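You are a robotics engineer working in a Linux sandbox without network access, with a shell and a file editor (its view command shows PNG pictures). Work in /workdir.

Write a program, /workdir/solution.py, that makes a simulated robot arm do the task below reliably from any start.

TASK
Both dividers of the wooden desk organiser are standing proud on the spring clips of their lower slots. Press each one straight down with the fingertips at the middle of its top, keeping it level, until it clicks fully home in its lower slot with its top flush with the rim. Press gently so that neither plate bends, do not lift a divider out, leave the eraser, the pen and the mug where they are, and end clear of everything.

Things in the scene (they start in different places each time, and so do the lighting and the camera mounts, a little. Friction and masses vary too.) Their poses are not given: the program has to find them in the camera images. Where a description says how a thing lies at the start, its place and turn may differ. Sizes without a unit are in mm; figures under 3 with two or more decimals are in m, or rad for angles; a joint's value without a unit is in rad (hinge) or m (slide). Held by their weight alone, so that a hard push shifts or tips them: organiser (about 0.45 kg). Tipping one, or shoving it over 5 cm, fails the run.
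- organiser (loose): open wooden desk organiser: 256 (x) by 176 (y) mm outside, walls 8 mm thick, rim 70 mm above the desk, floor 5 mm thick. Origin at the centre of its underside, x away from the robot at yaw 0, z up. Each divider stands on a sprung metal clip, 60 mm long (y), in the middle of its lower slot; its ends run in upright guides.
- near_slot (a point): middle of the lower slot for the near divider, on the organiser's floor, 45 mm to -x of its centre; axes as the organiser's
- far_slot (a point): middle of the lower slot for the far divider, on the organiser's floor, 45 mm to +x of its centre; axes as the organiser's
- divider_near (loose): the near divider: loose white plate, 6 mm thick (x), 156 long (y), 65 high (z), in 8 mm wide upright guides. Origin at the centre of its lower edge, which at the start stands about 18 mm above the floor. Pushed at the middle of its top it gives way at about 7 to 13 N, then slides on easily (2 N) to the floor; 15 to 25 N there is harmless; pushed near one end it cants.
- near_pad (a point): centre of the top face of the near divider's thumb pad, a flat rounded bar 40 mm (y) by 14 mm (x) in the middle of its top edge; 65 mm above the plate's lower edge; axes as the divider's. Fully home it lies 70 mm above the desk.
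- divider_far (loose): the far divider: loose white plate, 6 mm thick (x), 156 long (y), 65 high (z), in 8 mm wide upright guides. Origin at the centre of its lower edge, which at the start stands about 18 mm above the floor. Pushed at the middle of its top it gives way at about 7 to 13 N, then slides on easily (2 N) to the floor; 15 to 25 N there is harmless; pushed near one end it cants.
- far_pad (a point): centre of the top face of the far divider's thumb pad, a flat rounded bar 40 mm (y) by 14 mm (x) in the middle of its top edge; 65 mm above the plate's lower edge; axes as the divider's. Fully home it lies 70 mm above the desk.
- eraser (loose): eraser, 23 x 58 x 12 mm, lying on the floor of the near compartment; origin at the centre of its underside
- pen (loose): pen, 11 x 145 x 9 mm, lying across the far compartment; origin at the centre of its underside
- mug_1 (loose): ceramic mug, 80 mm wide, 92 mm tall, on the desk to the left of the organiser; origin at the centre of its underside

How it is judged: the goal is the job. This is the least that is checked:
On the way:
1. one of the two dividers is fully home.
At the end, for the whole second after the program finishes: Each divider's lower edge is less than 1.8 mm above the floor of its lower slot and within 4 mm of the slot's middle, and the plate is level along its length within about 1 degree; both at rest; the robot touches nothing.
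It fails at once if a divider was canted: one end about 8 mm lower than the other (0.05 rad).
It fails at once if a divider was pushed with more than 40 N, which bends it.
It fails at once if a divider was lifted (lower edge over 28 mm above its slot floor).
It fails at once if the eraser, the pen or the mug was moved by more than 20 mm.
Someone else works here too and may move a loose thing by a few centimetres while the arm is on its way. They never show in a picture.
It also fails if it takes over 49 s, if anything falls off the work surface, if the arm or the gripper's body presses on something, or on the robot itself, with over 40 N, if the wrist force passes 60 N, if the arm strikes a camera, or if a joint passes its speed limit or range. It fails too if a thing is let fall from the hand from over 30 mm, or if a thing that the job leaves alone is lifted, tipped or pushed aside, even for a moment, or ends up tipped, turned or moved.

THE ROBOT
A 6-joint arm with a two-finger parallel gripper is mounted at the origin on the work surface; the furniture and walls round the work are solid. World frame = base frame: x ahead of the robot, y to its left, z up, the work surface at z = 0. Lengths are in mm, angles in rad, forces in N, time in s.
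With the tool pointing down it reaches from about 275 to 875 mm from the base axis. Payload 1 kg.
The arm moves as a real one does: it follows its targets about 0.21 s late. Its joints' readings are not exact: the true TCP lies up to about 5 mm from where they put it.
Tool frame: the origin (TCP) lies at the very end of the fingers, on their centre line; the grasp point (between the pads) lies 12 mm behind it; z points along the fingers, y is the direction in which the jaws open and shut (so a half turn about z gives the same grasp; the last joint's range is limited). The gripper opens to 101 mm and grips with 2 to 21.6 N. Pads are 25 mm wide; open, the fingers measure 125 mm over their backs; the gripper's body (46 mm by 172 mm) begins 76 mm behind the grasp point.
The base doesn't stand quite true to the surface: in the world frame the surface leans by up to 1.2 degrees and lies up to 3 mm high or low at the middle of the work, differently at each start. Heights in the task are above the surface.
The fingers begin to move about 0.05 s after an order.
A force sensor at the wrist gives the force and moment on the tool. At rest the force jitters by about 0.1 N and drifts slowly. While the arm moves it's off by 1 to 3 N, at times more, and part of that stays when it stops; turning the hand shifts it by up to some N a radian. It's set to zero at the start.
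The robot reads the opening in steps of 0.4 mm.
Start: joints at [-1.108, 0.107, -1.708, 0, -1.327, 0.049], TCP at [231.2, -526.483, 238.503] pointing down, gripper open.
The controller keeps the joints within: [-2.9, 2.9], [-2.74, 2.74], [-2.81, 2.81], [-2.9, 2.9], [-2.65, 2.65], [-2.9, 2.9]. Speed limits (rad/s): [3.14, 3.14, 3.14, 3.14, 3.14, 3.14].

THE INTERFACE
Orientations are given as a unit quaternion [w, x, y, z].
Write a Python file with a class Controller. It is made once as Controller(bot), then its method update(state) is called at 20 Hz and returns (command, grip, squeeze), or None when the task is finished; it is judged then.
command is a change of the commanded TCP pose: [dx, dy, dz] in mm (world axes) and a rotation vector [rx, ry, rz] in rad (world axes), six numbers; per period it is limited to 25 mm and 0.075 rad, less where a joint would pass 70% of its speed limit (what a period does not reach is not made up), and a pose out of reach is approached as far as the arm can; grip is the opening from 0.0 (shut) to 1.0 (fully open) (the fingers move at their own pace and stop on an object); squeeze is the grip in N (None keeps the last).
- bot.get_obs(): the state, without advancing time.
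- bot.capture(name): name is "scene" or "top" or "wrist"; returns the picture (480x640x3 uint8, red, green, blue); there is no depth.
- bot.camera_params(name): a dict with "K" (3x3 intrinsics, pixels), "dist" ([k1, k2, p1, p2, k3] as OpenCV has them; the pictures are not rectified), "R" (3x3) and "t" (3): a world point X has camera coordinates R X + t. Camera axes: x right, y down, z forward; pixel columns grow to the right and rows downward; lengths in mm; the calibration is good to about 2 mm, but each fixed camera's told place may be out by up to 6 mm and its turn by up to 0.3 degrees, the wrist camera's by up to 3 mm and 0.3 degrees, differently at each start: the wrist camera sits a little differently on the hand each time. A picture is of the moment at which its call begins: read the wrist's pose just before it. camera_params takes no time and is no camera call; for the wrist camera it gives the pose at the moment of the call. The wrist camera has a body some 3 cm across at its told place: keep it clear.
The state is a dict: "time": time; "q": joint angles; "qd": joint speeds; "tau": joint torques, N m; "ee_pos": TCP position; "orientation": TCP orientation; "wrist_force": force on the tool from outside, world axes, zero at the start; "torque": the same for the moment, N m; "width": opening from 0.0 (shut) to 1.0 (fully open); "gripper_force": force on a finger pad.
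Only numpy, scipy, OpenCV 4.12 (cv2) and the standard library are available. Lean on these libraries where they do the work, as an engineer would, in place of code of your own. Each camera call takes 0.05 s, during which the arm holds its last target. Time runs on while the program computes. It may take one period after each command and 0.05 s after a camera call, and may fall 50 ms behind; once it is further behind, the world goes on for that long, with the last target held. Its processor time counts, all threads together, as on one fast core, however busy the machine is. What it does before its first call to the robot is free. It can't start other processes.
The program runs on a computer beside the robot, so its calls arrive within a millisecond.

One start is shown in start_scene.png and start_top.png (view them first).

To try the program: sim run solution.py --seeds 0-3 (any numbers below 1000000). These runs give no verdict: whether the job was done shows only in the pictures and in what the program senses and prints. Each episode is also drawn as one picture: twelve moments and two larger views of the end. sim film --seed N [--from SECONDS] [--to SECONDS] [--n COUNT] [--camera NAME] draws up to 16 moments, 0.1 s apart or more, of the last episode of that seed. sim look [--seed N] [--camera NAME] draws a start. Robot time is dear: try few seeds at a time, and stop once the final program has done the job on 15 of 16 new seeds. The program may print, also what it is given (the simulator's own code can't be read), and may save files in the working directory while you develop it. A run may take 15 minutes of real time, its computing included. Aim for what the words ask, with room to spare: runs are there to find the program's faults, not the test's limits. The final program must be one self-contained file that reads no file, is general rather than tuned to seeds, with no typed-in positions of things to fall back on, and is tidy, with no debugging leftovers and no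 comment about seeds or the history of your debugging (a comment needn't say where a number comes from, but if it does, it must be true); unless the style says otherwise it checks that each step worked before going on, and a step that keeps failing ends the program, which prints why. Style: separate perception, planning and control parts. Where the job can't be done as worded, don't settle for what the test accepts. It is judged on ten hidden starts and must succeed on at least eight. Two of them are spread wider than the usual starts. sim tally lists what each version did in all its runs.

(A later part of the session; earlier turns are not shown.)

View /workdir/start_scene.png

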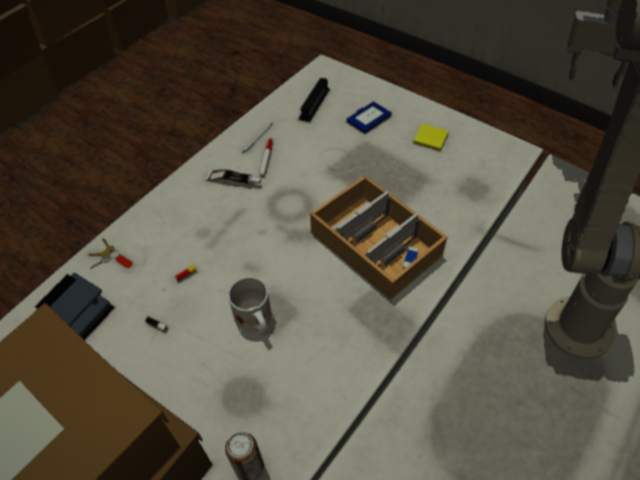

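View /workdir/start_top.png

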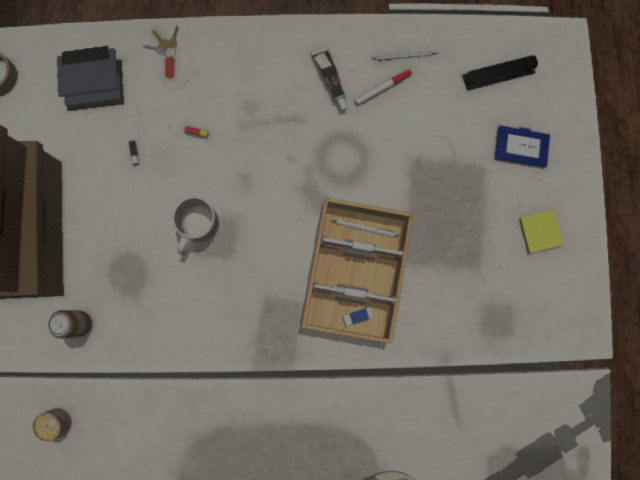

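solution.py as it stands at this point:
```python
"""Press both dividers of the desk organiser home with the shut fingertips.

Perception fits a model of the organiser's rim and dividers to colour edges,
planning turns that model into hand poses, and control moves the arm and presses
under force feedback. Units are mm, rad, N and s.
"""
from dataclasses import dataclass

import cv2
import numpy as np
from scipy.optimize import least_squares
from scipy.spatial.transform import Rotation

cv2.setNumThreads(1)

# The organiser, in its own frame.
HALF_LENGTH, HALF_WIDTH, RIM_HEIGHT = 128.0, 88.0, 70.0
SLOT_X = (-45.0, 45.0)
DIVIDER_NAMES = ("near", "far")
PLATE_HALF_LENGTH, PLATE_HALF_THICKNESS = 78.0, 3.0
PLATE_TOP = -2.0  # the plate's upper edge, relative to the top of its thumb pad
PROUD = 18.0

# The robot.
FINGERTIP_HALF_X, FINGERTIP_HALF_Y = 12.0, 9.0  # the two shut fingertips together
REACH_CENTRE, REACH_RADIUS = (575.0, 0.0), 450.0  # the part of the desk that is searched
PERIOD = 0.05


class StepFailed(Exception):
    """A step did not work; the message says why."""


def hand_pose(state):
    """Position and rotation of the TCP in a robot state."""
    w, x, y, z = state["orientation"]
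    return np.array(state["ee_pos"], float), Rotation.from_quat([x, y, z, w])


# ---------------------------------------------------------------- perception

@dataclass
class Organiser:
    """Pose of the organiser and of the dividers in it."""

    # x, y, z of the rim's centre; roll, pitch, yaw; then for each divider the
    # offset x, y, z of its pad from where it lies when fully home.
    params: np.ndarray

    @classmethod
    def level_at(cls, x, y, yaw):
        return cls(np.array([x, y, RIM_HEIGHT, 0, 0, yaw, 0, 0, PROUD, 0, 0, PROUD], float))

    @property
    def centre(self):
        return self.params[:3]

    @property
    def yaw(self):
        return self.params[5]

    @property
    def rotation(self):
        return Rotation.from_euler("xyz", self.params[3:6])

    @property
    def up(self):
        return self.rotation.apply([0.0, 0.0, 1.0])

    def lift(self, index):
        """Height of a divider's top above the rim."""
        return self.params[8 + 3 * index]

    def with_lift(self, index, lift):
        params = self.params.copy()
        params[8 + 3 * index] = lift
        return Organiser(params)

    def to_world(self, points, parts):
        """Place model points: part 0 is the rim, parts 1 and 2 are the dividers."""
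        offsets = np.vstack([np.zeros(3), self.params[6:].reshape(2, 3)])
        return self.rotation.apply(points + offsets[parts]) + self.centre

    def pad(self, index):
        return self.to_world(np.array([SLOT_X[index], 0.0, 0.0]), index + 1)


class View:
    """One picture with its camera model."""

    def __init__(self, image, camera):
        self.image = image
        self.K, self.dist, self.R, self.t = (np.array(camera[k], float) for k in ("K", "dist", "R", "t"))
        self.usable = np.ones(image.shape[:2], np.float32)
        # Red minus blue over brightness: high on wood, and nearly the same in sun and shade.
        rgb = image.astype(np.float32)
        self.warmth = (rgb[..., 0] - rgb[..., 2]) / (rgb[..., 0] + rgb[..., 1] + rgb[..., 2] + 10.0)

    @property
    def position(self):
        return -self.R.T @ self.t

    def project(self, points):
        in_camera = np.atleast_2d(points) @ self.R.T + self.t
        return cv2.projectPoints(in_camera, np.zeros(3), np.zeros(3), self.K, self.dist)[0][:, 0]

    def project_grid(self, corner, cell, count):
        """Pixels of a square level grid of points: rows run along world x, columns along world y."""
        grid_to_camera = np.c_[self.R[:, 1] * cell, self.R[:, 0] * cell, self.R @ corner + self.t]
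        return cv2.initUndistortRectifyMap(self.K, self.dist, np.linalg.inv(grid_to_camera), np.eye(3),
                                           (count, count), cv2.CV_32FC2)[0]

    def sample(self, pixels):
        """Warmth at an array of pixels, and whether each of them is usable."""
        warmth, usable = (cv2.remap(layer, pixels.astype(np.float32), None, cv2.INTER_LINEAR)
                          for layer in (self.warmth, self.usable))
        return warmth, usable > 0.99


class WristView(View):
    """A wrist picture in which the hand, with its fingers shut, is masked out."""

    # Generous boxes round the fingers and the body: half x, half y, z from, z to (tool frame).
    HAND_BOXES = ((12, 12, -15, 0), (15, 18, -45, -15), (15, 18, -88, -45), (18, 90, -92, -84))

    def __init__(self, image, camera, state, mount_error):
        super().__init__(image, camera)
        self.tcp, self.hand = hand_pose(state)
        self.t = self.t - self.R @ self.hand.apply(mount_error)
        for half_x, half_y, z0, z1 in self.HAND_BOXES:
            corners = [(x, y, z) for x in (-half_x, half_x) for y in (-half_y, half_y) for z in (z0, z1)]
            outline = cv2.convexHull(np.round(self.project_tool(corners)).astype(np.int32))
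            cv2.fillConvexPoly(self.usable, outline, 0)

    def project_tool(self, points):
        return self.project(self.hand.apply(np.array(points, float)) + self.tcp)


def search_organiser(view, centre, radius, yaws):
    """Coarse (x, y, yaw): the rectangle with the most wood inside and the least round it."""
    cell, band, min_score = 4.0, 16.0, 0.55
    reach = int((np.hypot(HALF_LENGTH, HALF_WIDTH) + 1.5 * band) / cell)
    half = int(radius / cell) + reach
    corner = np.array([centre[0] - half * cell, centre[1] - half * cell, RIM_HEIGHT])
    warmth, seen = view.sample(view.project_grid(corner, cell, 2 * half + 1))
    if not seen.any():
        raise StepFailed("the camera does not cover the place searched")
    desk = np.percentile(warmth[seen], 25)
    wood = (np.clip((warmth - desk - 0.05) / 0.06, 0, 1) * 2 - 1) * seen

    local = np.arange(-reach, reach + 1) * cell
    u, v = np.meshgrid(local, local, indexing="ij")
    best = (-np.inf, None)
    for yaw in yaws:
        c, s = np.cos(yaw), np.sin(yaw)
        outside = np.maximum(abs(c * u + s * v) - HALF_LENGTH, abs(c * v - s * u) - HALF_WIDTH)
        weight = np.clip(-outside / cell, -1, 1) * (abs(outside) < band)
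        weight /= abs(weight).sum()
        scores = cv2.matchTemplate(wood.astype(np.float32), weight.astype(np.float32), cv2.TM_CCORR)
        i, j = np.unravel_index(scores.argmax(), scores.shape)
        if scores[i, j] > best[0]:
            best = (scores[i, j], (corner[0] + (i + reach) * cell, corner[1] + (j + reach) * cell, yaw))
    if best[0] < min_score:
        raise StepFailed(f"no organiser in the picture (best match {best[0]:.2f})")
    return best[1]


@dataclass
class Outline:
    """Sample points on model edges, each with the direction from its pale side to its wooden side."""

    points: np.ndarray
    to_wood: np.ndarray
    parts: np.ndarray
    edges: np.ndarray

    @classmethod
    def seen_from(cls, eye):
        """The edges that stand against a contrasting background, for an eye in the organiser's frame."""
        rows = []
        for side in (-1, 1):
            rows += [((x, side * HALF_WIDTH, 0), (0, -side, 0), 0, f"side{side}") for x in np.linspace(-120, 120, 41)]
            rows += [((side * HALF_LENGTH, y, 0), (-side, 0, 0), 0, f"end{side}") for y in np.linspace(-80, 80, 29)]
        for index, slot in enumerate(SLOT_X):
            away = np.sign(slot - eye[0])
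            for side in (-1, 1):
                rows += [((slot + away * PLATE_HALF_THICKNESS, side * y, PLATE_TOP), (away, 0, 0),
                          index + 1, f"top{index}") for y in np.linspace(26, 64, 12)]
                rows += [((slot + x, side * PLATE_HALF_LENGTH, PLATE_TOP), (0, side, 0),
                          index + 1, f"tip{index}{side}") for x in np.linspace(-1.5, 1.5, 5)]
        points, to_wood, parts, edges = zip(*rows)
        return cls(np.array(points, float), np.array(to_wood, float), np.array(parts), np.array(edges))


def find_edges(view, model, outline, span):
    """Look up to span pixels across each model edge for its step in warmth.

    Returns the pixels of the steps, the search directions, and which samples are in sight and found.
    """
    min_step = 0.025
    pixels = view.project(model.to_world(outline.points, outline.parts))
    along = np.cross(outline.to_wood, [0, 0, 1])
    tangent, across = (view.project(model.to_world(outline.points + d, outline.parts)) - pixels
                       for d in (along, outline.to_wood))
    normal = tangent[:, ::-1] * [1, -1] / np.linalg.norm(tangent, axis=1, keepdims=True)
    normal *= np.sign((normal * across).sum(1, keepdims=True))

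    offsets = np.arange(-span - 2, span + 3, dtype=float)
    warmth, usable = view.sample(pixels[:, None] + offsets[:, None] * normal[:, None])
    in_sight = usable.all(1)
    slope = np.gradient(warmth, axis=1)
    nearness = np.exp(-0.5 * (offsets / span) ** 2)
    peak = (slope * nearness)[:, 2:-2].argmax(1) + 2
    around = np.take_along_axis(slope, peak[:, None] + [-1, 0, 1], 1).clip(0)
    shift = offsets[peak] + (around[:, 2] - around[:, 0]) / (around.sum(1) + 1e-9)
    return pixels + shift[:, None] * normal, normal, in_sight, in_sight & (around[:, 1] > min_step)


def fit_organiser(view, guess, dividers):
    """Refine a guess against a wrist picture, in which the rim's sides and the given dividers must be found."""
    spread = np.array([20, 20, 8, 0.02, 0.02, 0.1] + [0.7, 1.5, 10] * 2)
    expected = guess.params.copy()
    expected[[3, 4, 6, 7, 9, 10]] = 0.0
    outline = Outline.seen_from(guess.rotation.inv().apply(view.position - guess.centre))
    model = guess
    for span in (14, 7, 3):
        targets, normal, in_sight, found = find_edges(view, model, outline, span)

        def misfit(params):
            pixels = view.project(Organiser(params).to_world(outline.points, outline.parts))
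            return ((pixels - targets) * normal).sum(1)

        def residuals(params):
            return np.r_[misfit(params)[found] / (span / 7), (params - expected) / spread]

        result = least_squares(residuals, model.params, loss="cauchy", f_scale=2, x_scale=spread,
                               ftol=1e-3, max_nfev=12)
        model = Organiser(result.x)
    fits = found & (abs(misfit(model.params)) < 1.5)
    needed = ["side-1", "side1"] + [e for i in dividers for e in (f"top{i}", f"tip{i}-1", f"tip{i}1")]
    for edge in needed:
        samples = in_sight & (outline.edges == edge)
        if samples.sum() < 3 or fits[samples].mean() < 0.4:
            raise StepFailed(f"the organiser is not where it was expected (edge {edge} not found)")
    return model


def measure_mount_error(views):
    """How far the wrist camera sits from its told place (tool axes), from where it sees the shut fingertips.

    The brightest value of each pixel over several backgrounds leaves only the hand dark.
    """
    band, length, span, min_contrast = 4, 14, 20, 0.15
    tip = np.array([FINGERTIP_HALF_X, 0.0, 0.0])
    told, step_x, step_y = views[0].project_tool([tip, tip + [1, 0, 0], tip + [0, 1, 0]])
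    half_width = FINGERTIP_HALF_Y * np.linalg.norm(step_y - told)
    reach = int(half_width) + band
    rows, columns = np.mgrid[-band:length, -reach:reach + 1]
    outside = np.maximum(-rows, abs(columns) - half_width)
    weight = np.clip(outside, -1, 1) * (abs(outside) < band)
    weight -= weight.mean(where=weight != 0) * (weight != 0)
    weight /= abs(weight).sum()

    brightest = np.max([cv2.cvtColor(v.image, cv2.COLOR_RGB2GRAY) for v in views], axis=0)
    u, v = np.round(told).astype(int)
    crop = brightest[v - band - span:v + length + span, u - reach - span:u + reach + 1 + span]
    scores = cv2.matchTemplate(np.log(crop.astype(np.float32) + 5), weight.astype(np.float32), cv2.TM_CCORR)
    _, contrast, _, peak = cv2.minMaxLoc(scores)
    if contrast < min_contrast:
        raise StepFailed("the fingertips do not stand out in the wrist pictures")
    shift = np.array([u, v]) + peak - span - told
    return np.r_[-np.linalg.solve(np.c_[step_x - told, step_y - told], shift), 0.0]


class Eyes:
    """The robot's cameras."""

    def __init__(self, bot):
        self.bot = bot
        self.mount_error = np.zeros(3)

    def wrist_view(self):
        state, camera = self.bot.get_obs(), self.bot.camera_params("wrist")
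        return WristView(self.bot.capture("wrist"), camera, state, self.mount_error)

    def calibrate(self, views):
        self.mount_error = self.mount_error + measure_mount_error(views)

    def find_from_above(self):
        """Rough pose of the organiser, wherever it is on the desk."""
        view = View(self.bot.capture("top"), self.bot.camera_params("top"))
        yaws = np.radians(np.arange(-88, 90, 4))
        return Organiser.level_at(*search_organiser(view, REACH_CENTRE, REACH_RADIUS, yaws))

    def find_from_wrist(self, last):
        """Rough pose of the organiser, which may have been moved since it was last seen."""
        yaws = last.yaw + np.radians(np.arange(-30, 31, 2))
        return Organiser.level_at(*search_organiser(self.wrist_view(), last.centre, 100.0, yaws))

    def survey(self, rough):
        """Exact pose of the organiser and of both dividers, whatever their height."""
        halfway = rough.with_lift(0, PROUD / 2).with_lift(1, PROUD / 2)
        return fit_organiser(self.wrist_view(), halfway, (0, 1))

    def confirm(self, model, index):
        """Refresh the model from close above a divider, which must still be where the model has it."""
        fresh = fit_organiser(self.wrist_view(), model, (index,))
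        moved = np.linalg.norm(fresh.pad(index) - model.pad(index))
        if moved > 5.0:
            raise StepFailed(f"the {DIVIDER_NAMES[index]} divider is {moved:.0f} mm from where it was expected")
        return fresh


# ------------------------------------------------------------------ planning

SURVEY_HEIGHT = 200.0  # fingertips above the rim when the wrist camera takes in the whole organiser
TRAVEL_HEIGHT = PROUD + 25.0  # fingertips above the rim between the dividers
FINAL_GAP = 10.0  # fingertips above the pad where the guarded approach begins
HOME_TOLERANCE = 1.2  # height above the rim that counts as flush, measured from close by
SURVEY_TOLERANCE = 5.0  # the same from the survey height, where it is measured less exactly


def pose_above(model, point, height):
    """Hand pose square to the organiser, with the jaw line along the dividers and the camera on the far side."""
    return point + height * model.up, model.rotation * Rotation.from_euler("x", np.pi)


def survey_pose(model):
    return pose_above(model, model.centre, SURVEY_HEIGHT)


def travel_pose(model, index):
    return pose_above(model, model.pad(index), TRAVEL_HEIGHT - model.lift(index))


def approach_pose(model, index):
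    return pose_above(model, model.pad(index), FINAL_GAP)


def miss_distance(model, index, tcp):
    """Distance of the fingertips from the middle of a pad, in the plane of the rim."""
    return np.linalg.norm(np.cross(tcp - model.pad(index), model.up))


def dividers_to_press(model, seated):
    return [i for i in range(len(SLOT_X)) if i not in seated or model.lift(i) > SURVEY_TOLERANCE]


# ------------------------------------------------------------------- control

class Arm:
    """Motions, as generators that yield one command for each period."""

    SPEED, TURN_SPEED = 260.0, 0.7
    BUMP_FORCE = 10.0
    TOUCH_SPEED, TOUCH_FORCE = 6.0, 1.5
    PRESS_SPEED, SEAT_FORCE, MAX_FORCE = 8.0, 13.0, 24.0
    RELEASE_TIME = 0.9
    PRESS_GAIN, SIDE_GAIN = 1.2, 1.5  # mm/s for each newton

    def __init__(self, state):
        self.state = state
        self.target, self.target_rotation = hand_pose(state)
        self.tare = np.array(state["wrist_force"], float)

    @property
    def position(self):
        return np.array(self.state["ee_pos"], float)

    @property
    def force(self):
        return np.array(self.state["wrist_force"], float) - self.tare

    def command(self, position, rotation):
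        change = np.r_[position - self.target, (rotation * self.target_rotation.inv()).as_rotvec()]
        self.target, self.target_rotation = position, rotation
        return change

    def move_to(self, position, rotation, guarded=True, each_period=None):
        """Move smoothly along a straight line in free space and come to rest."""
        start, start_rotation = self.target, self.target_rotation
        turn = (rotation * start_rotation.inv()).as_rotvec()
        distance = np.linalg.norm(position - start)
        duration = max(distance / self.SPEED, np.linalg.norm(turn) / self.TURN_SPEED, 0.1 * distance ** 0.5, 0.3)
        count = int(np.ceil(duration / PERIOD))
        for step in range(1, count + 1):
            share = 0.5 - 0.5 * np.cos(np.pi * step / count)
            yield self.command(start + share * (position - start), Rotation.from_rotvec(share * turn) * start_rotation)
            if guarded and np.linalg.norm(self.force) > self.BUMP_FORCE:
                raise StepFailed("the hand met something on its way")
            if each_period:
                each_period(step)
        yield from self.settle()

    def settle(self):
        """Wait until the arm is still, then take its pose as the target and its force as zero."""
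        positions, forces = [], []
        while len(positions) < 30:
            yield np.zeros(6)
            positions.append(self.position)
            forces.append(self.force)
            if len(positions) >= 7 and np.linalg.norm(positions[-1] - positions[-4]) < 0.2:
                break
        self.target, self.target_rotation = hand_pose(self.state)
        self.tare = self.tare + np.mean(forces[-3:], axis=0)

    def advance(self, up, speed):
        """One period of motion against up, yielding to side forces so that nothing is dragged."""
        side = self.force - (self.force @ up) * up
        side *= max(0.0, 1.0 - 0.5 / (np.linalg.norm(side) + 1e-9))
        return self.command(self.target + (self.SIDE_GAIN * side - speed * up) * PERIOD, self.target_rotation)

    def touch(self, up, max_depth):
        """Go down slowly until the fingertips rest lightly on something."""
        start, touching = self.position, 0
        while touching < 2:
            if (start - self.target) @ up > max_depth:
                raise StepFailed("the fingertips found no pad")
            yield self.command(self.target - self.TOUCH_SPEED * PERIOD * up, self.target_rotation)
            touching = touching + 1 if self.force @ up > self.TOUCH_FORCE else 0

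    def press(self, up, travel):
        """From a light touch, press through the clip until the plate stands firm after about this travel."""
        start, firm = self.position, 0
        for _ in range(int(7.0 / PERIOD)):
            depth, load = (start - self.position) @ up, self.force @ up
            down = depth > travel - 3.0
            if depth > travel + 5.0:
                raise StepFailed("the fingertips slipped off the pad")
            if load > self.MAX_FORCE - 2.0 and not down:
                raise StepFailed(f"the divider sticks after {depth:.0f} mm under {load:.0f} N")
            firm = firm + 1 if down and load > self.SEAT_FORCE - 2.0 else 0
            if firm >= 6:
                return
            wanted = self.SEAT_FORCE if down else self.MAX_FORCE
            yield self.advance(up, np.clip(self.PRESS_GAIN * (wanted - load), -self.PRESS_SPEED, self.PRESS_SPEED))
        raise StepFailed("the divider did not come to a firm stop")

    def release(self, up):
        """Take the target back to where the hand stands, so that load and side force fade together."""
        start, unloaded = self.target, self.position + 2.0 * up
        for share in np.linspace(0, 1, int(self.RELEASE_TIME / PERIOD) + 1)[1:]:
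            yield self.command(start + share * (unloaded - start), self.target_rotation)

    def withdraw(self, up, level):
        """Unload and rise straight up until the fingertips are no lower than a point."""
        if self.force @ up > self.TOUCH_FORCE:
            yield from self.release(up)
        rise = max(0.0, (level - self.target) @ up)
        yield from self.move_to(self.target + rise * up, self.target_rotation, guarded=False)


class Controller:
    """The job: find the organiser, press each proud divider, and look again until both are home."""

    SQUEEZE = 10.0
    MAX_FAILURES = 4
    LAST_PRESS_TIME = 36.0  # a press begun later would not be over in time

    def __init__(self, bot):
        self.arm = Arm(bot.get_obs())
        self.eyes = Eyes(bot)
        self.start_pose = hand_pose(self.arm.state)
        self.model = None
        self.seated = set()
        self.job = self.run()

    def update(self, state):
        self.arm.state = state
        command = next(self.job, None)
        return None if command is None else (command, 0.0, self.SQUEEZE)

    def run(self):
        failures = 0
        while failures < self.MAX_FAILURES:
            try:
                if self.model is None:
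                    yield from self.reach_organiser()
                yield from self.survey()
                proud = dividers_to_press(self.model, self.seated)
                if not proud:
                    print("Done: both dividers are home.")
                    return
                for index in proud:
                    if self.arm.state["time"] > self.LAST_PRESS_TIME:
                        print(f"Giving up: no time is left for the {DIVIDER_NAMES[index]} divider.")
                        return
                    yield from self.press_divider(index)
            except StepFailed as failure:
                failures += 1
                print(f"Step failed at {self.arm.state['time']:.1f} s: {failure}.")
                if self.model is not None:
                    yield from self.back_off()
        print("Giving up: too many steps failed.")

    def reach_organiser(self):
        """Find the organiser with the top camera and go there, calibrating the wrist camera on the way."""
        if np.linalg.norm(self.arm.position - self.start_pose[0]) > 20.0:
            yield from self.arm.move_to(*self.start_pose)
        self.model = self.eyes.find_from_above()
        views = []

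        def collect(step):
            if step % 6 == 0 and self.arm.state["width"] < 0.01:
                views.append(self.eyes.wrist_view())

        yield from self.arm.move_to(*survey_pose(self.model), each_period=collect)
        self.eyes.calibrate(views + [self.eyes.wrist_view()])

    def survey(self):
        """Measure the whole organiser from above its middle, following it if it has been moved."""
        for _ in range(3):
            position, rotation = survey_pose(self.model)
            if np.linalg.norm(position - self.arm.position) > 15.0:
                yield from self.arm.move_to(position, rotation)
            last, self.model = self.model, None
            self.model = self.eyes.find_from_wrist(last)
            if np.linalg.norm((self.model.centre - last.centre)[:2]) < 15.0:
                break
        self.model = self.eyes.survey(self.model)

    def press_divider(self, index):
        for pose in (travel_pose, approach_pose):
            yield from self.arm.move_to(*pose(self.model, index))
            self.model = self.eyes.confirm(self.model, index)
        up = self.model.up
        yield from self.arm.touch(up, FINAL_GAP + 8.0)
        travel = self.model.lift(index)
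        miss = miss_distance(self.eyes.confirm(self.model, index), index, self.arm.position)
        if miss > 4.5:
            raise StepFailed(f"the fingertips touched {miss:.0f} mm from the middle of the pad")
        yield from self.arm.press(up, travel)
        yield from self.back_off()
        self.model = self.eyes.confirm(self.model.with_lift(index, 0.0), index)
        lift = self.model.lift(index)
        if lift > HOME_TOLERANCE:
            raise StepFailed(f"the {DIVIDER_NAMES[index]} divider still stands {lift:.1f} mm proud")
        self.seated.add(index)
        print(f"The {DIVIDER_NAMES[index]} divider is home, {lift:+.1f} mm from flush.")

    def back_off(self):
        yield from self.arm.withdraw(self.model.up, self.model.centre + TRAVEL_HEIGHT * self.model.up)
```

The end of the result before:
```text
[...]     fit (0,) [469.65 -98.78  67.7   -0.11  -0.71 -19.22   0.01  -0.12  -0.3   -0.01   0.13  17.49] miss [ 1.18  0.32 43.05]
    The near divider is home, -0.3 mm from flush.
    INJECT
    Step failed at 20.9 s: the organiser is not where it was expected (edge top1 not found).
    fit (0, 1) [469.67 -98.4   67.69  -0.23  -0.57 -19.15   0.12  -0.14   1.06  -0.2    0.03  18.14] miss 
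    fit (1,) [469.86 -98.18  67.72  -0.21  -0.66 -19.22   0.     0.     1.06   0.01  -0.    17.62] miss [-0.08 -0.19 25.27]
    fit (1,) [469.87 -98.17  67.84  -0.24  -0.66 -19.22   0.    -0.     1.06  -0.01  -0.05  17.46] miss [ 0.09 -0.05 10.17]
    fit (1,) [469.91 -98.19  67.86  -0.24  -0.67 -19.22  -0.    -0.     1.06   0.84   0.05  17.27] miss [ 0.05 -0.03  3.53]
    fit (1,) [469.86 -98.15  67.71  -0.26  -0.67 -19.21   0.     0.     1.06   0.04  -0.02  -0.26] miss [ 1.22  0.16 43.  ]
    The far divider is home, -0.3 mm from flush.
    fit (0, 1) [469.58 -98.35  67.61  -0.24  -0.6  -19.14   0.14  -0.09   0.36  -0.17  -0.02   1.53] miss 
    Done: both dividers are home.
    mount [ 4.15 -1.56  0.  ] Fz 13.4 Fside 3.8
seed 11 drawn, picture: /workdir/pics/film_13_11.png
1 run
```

```bash
cd /workdir; python3 - <<'E'
s=open('solution.py').read()
a=s.index("    def run(self):"); b=s.index("    def reach_organiser")
s=s[:a]+'''    def in_time(self):
        return self.arm.state["time"] < self.LAST_PRESS_TIME

    def run(self):
        failures = 0
        while failures < self.MAX_FAILURES and self.in_time():
            try:
                if self.model is None:
                    yield from self.reach_organiser()
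                yield from self.survey()
                proud = dividers_to_press(self.model, self.seated)
                self.seated -= set(proud)
                if not proud:
                    break
                for index in proud:
                    if self.in_time():
                        yield from self.press_divider(index)
            except StepFailed as failure:
                failures += 1
                print(f"Step failed at {self.arm.state['time']:.1f} s: {failure}.")
                if self.model is not None:
                    yield from self.back_off()
        if len(self.seated) == len(SLOT_X):
            print("Done: both dividers are home.")
        else:
            print("Giving up:", "too many steps failed." if self.in_time() else "no time is left for another press.")

'''+s[b:]
s=s.replace("LAST_PRESS_TIME = 36.0","LAST_PRESS_TIME = 37.0")
open('solution.py','w').write(s)
E
cat solution.py; awk 'length>120' solution.py
```

View /workdir/pics/film_12_9.png

```text
"""Press both dividers of the desk organiser home with the shut fingertips.

Perception fits a model of the organiser's rim and dividers to colour edges,
planning turns that model into hand poses, and control moves the arm and presses
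under force feedback. Units are mm, rad, N and s.
"""
from dataclasses import dataclass

import cv2
import numpy as np
from scipy.optimize import least_squares
from scipy.spatial.transform import Rotation

cv2.setNumThreads(1)

# The organiser, in its own frame.
HALF_LENGTH, HALF_WIDTH, RIM_HEIGHT = 128.0, 88.0, 70.0
SLOT_X = (-45.0, 45.0)
DIVIDER_NAMES = ("near", "far")
PLATE_HALF_LENGTH, PLATE_HALF_THICKNESS = 78.0, 3.0
PLATE_TOP = -2.0  # the plate's upper edge, relative to the top of its thumb pad
PROUD = 18.0

# The robot.
FINGERTIP_HALF_X, FINGERTIP_HALF_Y = 12.0, 9.0  # the two shut fingertips together
REACH_CENTRE, REACH_RADIUS = (575.0, 0.0), 450.0  # the part of the desk that is searched
PERIOD = 0.05


class StepFailed(Exception):
    """A step did not work; the message says why."""


def hand_pose(state):
    """Position and rotation of the TCP in a robot state."""
    w, x, y, z = state["orientation"]
    return np.array(state["ee_pos"], float), Rotation.from_quat([x, y, z, w])


# ---------------------------------------------------------------- perception

@dataclass
class Organiser:
    """Pose of the organiser and of the dividers in it."""

    # x, y, z of the rim's centre; roll, pitch, yaw; then for each divider the
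    # offset x, y, z of its pad from where it lies when fully home.
    params: np.ndarray

    @classmethod
    def level_at(cls, x, y, yaw):
        return cls(np.array([x, y, RIM_HEIGHT, 0, 0, yaw, 0, 0, PROUD, 0, 0, PROUD], float))

    @property
    def centre(self):
        return self.params[:3]

    @property
    def yaw(self):
        return self.params[5]

    @property
    def rotation(self):
        return Rotation.from_euler("xyz", self.params[3:6])

    @property
    def up(self):
        return self.rotation.apply([0.0, 0.0, 1.0])

    def lift(self, index):
        """Height of a divider's top above the rim."""
        return self.params[8 + 3 * index]

    def with_lift(self, index, lift):
        params = self.params.copy()
        params[8 + 3 * index] = lift
        return Organiser(params)

    def to_world(self, points, parts):
        """Place model points: part 0 is the rim, parts 1 and 2 are the dividers."""
        offsets = np.vstack([np.zeros(3), self.params[6:].reshape(2, 3)])
        return self.rotation.apply(points + offsets[parts]) + self.centre

    def pad(self, index):
        return self.to_world(np.array([SLOT_X[index], 0.0, 0.0]), index + 1)


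class View:
    """One picture with its camera model."""

    def __init__(self, image, camera):
        self.image = image
        self.K, self.dist, self.R, self.t = (np.array(camera[k], float) for k in ("K", "dist", "R", "t"))
        self.usable = np.ones(image.shape[:2], np.float32)
        # Red minus blue over brightness: high on wood, and nearly the same in sun and shade.
        rgb = image.astype(np.float32)
        self.warmth = (rgb[..., 0] - rgb[..., 2]) / (rgb[..., 0] + rgb[..., 1] + rgb[..., 2] + 10.0)

    @property
    def position(self):
        return -self.R.T @ self.t

    def project(self, points):
        in_camera = np.atleast_2d(points) @ self.R.T + self.t
        return cv2.projectPoints(in_camera, np.zeros(3), np.zeros(3), self.K, self.dist)[0][:, 0]

    def project_grid(self, corner, cell, count):
        """Pixels of a square level grid of points: rows run along world x, columns along world y."""
        grid_to_camera = np.c_[self.R[:, 1] * cell, self.R[:, 0] * cell, self.R @ corner + self.t]
        return cv2.initUndistortRectifyMap(self.K, self.dist, np.linalg.inv(grid_to_camera), np.eye(3),
                                           (count, count), cv2.CV_32FC2)[0]

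    def sample(self, pixels):
        """Warmth at an array of pixels, and whether each of them is usable."""
        warmth, usable = (cv2.remap(layer, pixels.astype(np.float32), None, cv2.INTER_LINEAR)
                          for layer in (self.warmth, self.usable))
        return warmth, usable > 0.99


class WristView(View):
    """A wrist picture in which the hand, with its fingers shut, is masked out."""

    # Generous boxes round the fingers and the body: half x, half y, z from, z to (tool frame).
    HAND_BOXES = ((12, 12, -15, 0), (15, 18, -45, -15), (15, 18, -88, -45), (18, 90, -92, -84))

    def __init__(self, image, camera, state, mount_error):
        super().__init__(image, camera)
        self.tcp, self.hand = hand_pose(state)
        self.t = self.t - self.R @ self.hand.apply(mount_error)
        for half_x, half_y, z0, z1 in self.HAND_BOXES:
            corners = [(x, y, z) for x in (-half_x, half_x) for y in (-half_y, half_y) for z in (z0, z1)]
            outline = cv2.convexHull(np.round(self.project_tool(corners)).astype(np.int32))
            cv2.fillConvexPoly(self.usable, outline, 0)

    def project_tool(self, points):
        return self.project(self.hand.apply(np.array(points, float)) + self.tcp)


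def search_organiser(view, centre, radius, yaws):
    """Coarse (x, y, yaw): the rectangle with the most wood inside and the least round it."""
    cell, band, min_score = 4.0, 16.0, 0.55
    reach = int((np.hypot(HALF_LENGTH, HALF_WIDTH) + 1.5 * band) / cell)
    half = int(radius / cell) + reach
    corner = np.array([centre[0] - half * cell, centre[1] - half * cell, RIM_HEIGHT])
    warmth, seen = view.sample(view.project_grid(corner, cell, 2 * half + 1))
    if not seen.any():
        raise StepFailed("the camera does not cover the place searched")
    desk = np.percentile(warmth[seen], 25)
    wood = (np.clip((warmth - desk - 0.05) / 0.06, 0, 1) * 2 - 1) * seen

    local = np.arange(-reach, reach + 1) * cell
    u, v = np.meshgrid(local, local, indexing="ij")
    best = (-np.inf, None)
    for yaw in yaws:
        c, s = np.cos(yaw), np.sin(yaw)
        outside = np.maximum(abs(c * u + s * v) - HALF_LENGTH, abs(c * v - s * u) - HALF_WIDTH)
        weight = np.clip(-outside / cell, -1, 1) * (abs(outside) < band)
        weight /= abs(weight).sum()
        scores = cv2.matchTemplate(wood.astype(np.float32), weight.astype(np.float32), cv2.TM_CCORR)
        i, j = np.unravel_index(scores.argmax(), scores.shape)
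        if scores[i, j] > best[0]:
            best = (scores[i, j], (corner[0] + (i + reach) * cell, corner[1] + (j + reach) * cell, yaw))
    if best[0] < min_score:
        raise StepFailed(f"no organiser in the picture (best match {best[0]:.2f})")
    return best[1]


@dataclass
class Outline:
    """Sample points on model edges, each with the direction from its pale side to its wooden side."""

    points: np.ndarray
    to_wood: np.ndarray
    parts: np.ndarray
    edges: np.ndarray

    @classmethod
    def seen_from(cls, eye):
        """The edges that stand against a contrasting background, for an eye in the organiser's frame."""
        rows = []
        for side in (-1, 1):
            rows += [((x, side * HALF_WIDTH, 0), (0, -side, 0), 0, f"side{side}") for x in np.linspace(-120, 120, 41)]
            rows += [((side * HALF_LENGTH, y, 0), (-side, 0, 0), 0, f"end{side}") for y in np.linspace(-80, 80, 29)]
        for index, slot in enumerate(SLOT_X):
            away = np.sign(slot - eye[0])
            for side in (-1, 1):
                rows += [((slot + away * PLATE_HALF_THICKNESS, side * y, PLATE_TOP), (away, 0, 0),
                          index + 1, f"top{index}") for y in np.linspace(26, 64, 12)]
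                rows += [((slot + x, side * PLATE_HALF_LENGTH, PLATE_TOP), (0, side, 0),
                          index + 1, f"tip{index}{side}") for x in np.linspace(-1.5, 1.5, 5)]
        points, to_wood, parts, edges = zip(*rows)
        return cls(np.array(points, float), np.array(to_wood, float), np.array(parts), np.array(edges))


def find_edges(view, model, outline, span):
    """Look up to span pixels across each model edge for its step in warmth.

    Returns the pixels of the steps, the search directions, and which samples are in sight and found.
    """
    min_step = 0.025
    pixels = view.project(model.to_world(outline.points, outline.parts))
    along = np.cross(outline.to_wood, [0, 0, 1])
    tangent, across = (view.project(model.to_world(outline.points + d, outline.parts)) - pixels
                       for d in (along, outline.to_wood))
    normal = tangent[:, ::-1] * [1, -1] / np.linalg.norm(tangent, axis=1, keepdims=True)
    normal *= np.sign((normal * across).sum(1, keepdims=True))

    offsets = np.arange(-span - 2, span + 3, dtype=float)
    warmth, usable = view.sample(pixels[:, None] + offsets[:, None] * normal[:, None])
    in_sight = usable.all(1)
    slope = np.gradient(warmth, axis=1)
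    nearness = np.exp(-0.5 * (offsets / span) ** 2)
    peak = (slope * nearness)[:, 2:-2].argmax(1) + 2
    around = np.take_along_axis(slope, peak[:, None] + [-1, 0, 1], 1).clip(0)
    shift = offsets[peak] + (around[:, 2] - around[:, 0]) / (around.sum(1) + 1e-9)
    return pixels + shift[:, None] * normal, normal, in_sight, in_sight & (around[:, 1] > min_step)


def fit_organiser(view, guess, dividers):
    """Refine a guess against a wrist picture, in which the rim's sides and the given dividers must be found."""
    spread = np.array([20, 20, 8, 0.02, 0.02, 0.1] + [0.7, 1.5, 10] * 2)
    expected = guess.params.copy()
    expected[[3, 4, 6, 7, 9, 10]] = 0.0
    outline = Outline.seen_from(guess.rotation.inv().apply(view.position - guess.centre))
    model = guess
    for span in (14, 7, 3):
        targets, normal, in_sight, found = find_edges(view, model, outline, span)

        def misfit(params):
            pixels = view.project(Organiser(params).to_world(outline.points, outline.parts))
            return ((pixels - targets) * normal).sum(1)

        def residuals(params):
            return np.r_[misfit(params)[found] / (span / 7), (params - expected) / spread]

        result = least_squares(residuals, model.params, loss="cauchy", f_scale=2, x_scale=spread,
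                               ftol=1e-3, max_nfev=12)
        model = Organiser(result.x)
    fits = found & (abs(misfit(model.params)) < 1.5)
    needed = ["side-1", "side1"] + [e for i in dividers for e in (f"top{i}", f"tip{i}-1", f"tip{i}1")]
    for edge in needed:
        samples = in_sight & (outline.edges == edge)
        if samples.sum() < 3 or fits[samples].mean() < 0.4:
            raise StepFailed(f"the organiser is not where it was expected (edge {edge} not found)")
    return model


def measure_mount_error(views):
    """How far the wrist camera sits from its told place (tool axes), from where it sees the shut fingertips.

    The brightest value of each pixel over several backgrounds leaves only the hand dark.
    """
    band, length, span, min_contrast = 4, 14, 20, 0.15
    tip = np.array([FINGERTIP_HALF_X, 0.0, 0.0])
    told, step_x, step_y = views[0].project_tool([tip, tip + [1, 0, 0], tip + [0, 1, 0]])
    half_width = FINGERTIP_HALF_Y * np.linalg.norm(step_y - told)
    reach = int(half_width) + band
    rows, columns = np.mgrid[-band:length, -reach:reach + 1]
    outside = np.maximum(-rows, abs(columns) - half_width)
    weight = np.clip(outside, -1, 1) * (abs(outside) < band)
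    weight -= weight.mean(where=weight != 0) * (weight != 0)
    weight /= abs(weight).sum()

    brightest = np.max([cv2.cvtColor(v.image, cv2.COLOR_RGB2GRAY) for v in views], axis=0)
    u, v = np.round(told).astype(int)
    crop = brightest[v - band - span:v + length + span, u - reach - span:u + reach + 1 + span]
    scores = cv2.matchTemplate(np.log(crop.astype(np.float32) + 5), weight.astype(np.float32), cv2.TM_CCORR)
    _, contrast, _, peak = cv2.minMaxLoc(scores)
    if contrast < min_contrast:
        raise StepFailed("the fingertips do not stand out in the wrist pictures")
    shift = np.array([u, v]) + peak - span - told
    return np.r_[-np.linalg.solve(np.c_[step_x - told, step_y - told], shift), 0.0]


class Eyes:
    """The robot's cameras."""

    def __init__(self, bot):
        self.bot = bot
        self.mount_error = np.zeros(3)

    def wrist_view(self):
        state, camera = self.bot.get_obs(), self.bot.camera_params("wrist")
        return WristView(self.bot.capture("wrist"), camera, state, self.mount_error)

    def calibrate(self, views):
        self.mount_error = self.mount_error + measure_mount_error(views)

    def find_from_above(self):
        """Rough pose of the organiser, wherever it is on the desk."""
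        view = View(self.bot.capture("top"), self.bot.camera_params("top"))
        yaws = np.radians(np.arange(-88, 90, 4))
        return Organiser.level_at(*search_organiser(view, REACH_CENTRE, REACH_RADIUS, yaws))

    def find_from_wrist(self, last):
        """Rough pose of the organiser, which may have been moved since it was last seen."""
        yaws = last.yaw + np.radians(np.arange(-30, 31, 2))
        return Organiser.level_at(*search_organiser(self.wrist_view(), last.centre, 100.0, yaws))

    def survey(self, rough):
        """Exact pose of the organiser and of both dividers, whatever their height."""
        halfway = rough.with_lift(0, PROUD / 2).with_lift(1, PROUD / 2)
        return fit_organiser(self.wrist_view(), halfway, (0, 1))

    def confirm(self, model, index):
        """Refresh the model from close above a divider, which must still be where the model has it."""
        fresh = fit_organiser(self.wrist_view(), model, (index,))
        moved = np.linalg.norm(fresh.pad(index) - model.pad(index))
        if moved > 5.0:
            raise StepFailed(f"the {DIVIDER_NAMES[index]} divider is {moved:.0f} mm from where it was expected")
        return fresh


# ------------------------------------------------------------------ planning

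SURVEY_HEIGHT = 200.0  # fingertips above the rim when the wrist camera takes in the whole organiser
TRAVEL_HEIGHT = PROUD + 25.0  # fingertips above the rim between the dividers
FINAL_GAP = 10.0  # fingertips above the pad where the guarded approach begins
HOME_TOLERANCE = 1.2  # height above the rim that counts as flush, measured from close by
SURVEY_TOLERANCE = 5.0  # the same from the survey height, where it is measured less exactly


def pose_above(model, point, height):
    """Hand pose square to the organiser, with the jaw line along the dividers and the camera on the far side."""
    return point + height * model.up, model.rotation * Rotation.from_euler("x", np.pi)


def survey_pose(model):
    return pose_above(model, model.centre, SURVEY_HEIGHT)


def travel_pose(model, index):
    return pose_above(model, model.pad(index), TRAVEL_HEIGHT - model.lift(index))


def approach_pose(model, index):
    return pose_above(model, model.pad(index), FINAL_GAP)


def miss_distance(model, index, tcp):
    """Distance of the fingertips from the middle of a pad, in the plane of the rim."""
    return np.linalg.norm(np.cross(tcp - model.pad(index), model.up))


def dividers_to_press(model, seated):
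    return [i for i in range(len(SLOT_X)) if i not in seated or model.lift(i) > SURVEY_TOLERANCE]


# ------------------------------------------------------------------- control

class Arm:
    """Motions, as generators that yield one command for each period."""

    SPEED, TURN_SPEED = 260.0, 0.7
    BUMP_FORCE = 10.0
    TOUCH_SPEED, TOUCH_FORCE = 6.0, 1.5
    PRESS_SPEED, SEAT_FORCE, MAX_FORCE = 8.0, 13.0, 24.0
    RELEASE_TIME = 0.9
    PRESS_GAIN, SIDE_GAIN = 1.2, 1.5  # mm/s for each newton

    def __init__(self, state):
        self.state = state
        self.target, self.target_rotation = hand_pose(state)
        self.tare = np.array(state["wrist_force"], float)

    @property
    def position(self):
        return np.array(self.state["ee_pos"], float)

    @property
    def force(self):
        return np.array(self.state["wrist_force"], float) - self.tare

    def command(self, position, rotation):
        change = np.r_[position - self.target, (rotation * self.target_rotation.inv()).as_rotvec()]
        self.target, self.target_rotation = position, rotation
        return change

    def move_to(self, position, rotation, guarded=True, each_period=None):
        """Move smoothly along a straight line in free space and come to rest."""
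        start, start_rotation = self.target, self.target_rotation
        turn = (rotation * start_rotation.inv()).as_rotvec()
        distance = np.linalg.norm(position - start)
        duration = max(distance / self.SPEED, np.linalg.norm(turn) / self.TURN_SPEED, 0.1 * distance ** 0.5, 0.3)
        count = int(np.ceil(duration / PERIOD))
        for step in range(1, count + 1):
            share = 0.5 - 0.5 * np.cos(np.pi * step / count)
            yield self.command(start + share * (position - start), Rotation.from_rotvec(share * turn) * start_rotation)
            if guarded and np.linalg.norm(self.force) > self.BUMP_FORCE:
                raise StepFailed("the hand met something on its way")
            if each_period:
                each_period(step)
        yield from self.settle()

    def settle(self):
        """Wait until the arm is still, then take its pose as the target and its force as zero."""
        positions, forces = [], []
        while len(positions) < 30:
            yield np.zeros(6)
            positions.append(self.position)
            forces.append(self.force)
            if len(positions) >= 7 and np.linalg.norm(positions[-1] - positions[-4]) < 0.2:
                break
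        self.target, self.target_rotation = hand_pose(self.state)
        self.tare = self.tare + np.mean(forces[-3:], axis=0)

    def advance(self, up, speed):
        """One period of motion against up, yielding to side forces so that nothing is dragged."""
        side = self.force - (self.force @ up) * up
        side *= max(0.0, 1.0 - 0.5 / (np.linalg.norm(side) + 1e-9))
        return self.command(self.target + (self.SIDE_GAIN * side - speed * up) * PERIOD, self.target_rotation)

    def touch(self, up, max_depth):
        """Go down slowly until the fingertips rest lightly on something."""
        start, touching = self.position, 0
        while touching < 2:
            if (start - self.target) @ up > max_depth:
                raise StepFailed("the fingertips found no pad")
            yield self.command(self.target - self.TOUCH_SPEED * PERIOD * up, self.target_rotation)
            touching = touching + 1 if self.force @ up > self.TOUCH_FORCE else 0

    def press(self, up, travel):
        """From a light touch, press through the clip until the plate stands firm after about this travel."""
        start, firm = self.position, 0
        for _ in range(int(7.0 / PERIOD)):
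            depth, load = (start - self.position) @ up, self.force @ up
            down = depth > travel - 3.0
            if depth > travel + 5.0:
                raise StepFailed("the fingertips slipped off the pad")
            if load > self.MAX_FORCE - 2.0 and not down:
                raise StepFailed(f"the divider sticks after {depth:.0f} mm under {load:.0f} N")
            firm = firm + 1 if down and load > self.SEAT_FORCE - 2.0 else 0
            if firm >= 6:
                return
            wanted = self.SEAT_FORCE if down else self.MAX_FORCE
            yield self.advance(up, np.clip(self.PRESS_GAIN * (wanted - load), -self.PRESS_SPEED, self.PRESS_SPEED))
        raise StepFailed("the divider did not come to a firm stop")

    def release(self, up):
        """Take the target back to where the hand stands, so that load and side force fade together."""
        start, unloaded = self.target, self.position + 2.0 * up
        for share in np.linspace(0, 1, int(self.RELEASE_TIME / PERIOD) + 1)[1:]:
            yield self.command(start + share * (unloaded - start), self.target_rotation)

    def withdraw(self, up, level):
        """Unload and rise straight up until the fingertips are no lower than a point."""
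        if self.force @ up > self.TOUCH_FORCE:
            yield from self.release(up)
        rise = max(0.0, (level - self.target) @ up)
        yield from self.move_to(self.target + rise * up, self.target_rotation, guarded=False)


class Controller:
    """The job: find the organiser, press each proud divider, and look again until both are home."""

    SQUEEZE = 10.0
    MAX_FAILURES = 4
    LAST_PRESS_TIME = 37.0  # a press begun later would not be over in time

    def __init__(self, bot):
        self.arm = Arm(bot.get_obs())
        self.eyes = Eyes(bot)
        self.start_pose = hand_pose(self.arm.state)
        self.model = None
        self.seated = set()
        self.job = self.run()

    def update(self, state):
        self.arm.state = state
        command = next(self.job, None)
        return None if command is None else (command, 0.0, self.SQUEEZE)

    def in_time(self):
        return self.arm.state["time"] < self.LAST_PRESS_TIME

    def run(self):
        failures = 0
        while failures < self.MAX_FAILURES and self.in_time():
            try:
                if self.model is None:
                    yield from self.reach_organiser()
                yield from self.survey()
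                proud = dividers_to_press(self.model, self.seated)
                self.seated -= set(proud)
                if not proud:
                    break
                for index in proud:
                    if self.in_time():
                        yield from self.press_divider(index)
            except StepFailed as failure:
                failures += 1
                print(f"Step failed at {self.arm.state['time']:.1f} s: {failure}.")
                if self.model is not None:
                    yield from self.back_off()
        if len(self.seated) == len(SLOT_X):
            print("Done: both dividers are home.")
        else:
            print("Giving up:", "too many steps failed." if self.in_time() else "no time is left for another press.")

    def reach_organiser(self):
        """Find the organiser with the top camera and go there, calibrating the wrist camera on the way."""
        if np.linalg.norm(self.arm.position - self.start_pose[0]) > 20.0:
            yield from self.arm.move_to(*self.start_pose)
        self.model = self.eyes.find_from_above()
        views = []

        def collect(step):
            if step % 6 == 0 and self.arm.state["width"] < 0.01:
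                views.append(self.eyes.wrist_view())

        yield from self.arm.move_to(*survey_pose(self.model), each_period=collect)
        self.eyes.calibrate(views + [self.eyes.wrist_view()])

    def survey(self):
        """Measure the whole organiser from above its middle, following it if it has been moved."""
        for _ in range(3):
            position, rotation = survey_pose(self.model)
            if np.linalg.norm(position - self.arm.position) > 15.0:
                yield from self.arm.move_to(position, rotation)
            last, self.model = self.model, None
            self.model = self.eyes.find_from_wrist(last)
            if np.linalg.norm((self.model.centre - last.centre)[:2]) < 15.0:
                break
        self.model = self.eyes.survey(self.model)

    def press_divider(self, index):
        for pose in (travel_pose, approach_pose):
            yield from self.arm.move_to(*pose(self.model, index))
            self.model = self.eyes.confirm(self.model, index)
        up = self.model.up
        yield from self.arm.touch(up, FINAL_GAP + 8.0)
        travel = self.model.lift(index)
        miss = miss_distance(self.eyes.confirm(self.model, index), index, self.arm.position)
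        if miss > 4.5:
            raise StepFailed(f"the fingertips touched {miss:.0f} mm from the middle of the pad")
        yield from self.arm.press(up, travel)
        yield from self.back_off()
        self.model = self.eyes.confirm(self.model.with_lift(index, 0.0), index)
        lift = self.model.lift(index)
        if lift > HOME_TOLERANCE:
            raise StepFailed(f"the {DIVIDER_NAMES[index]} divider still stands {lift:.1f} mm proud")
        self.seated.add(index)
        print(f"The {DIVIDER_NAMES[index]} divider is home, {lift:+.1f} mm from flush.")

    def back_off(self):
        yield from self.arm.withdraw(self.model.up, self.model.centre + TRAVEL_HEIGHT * self.model.up)
```

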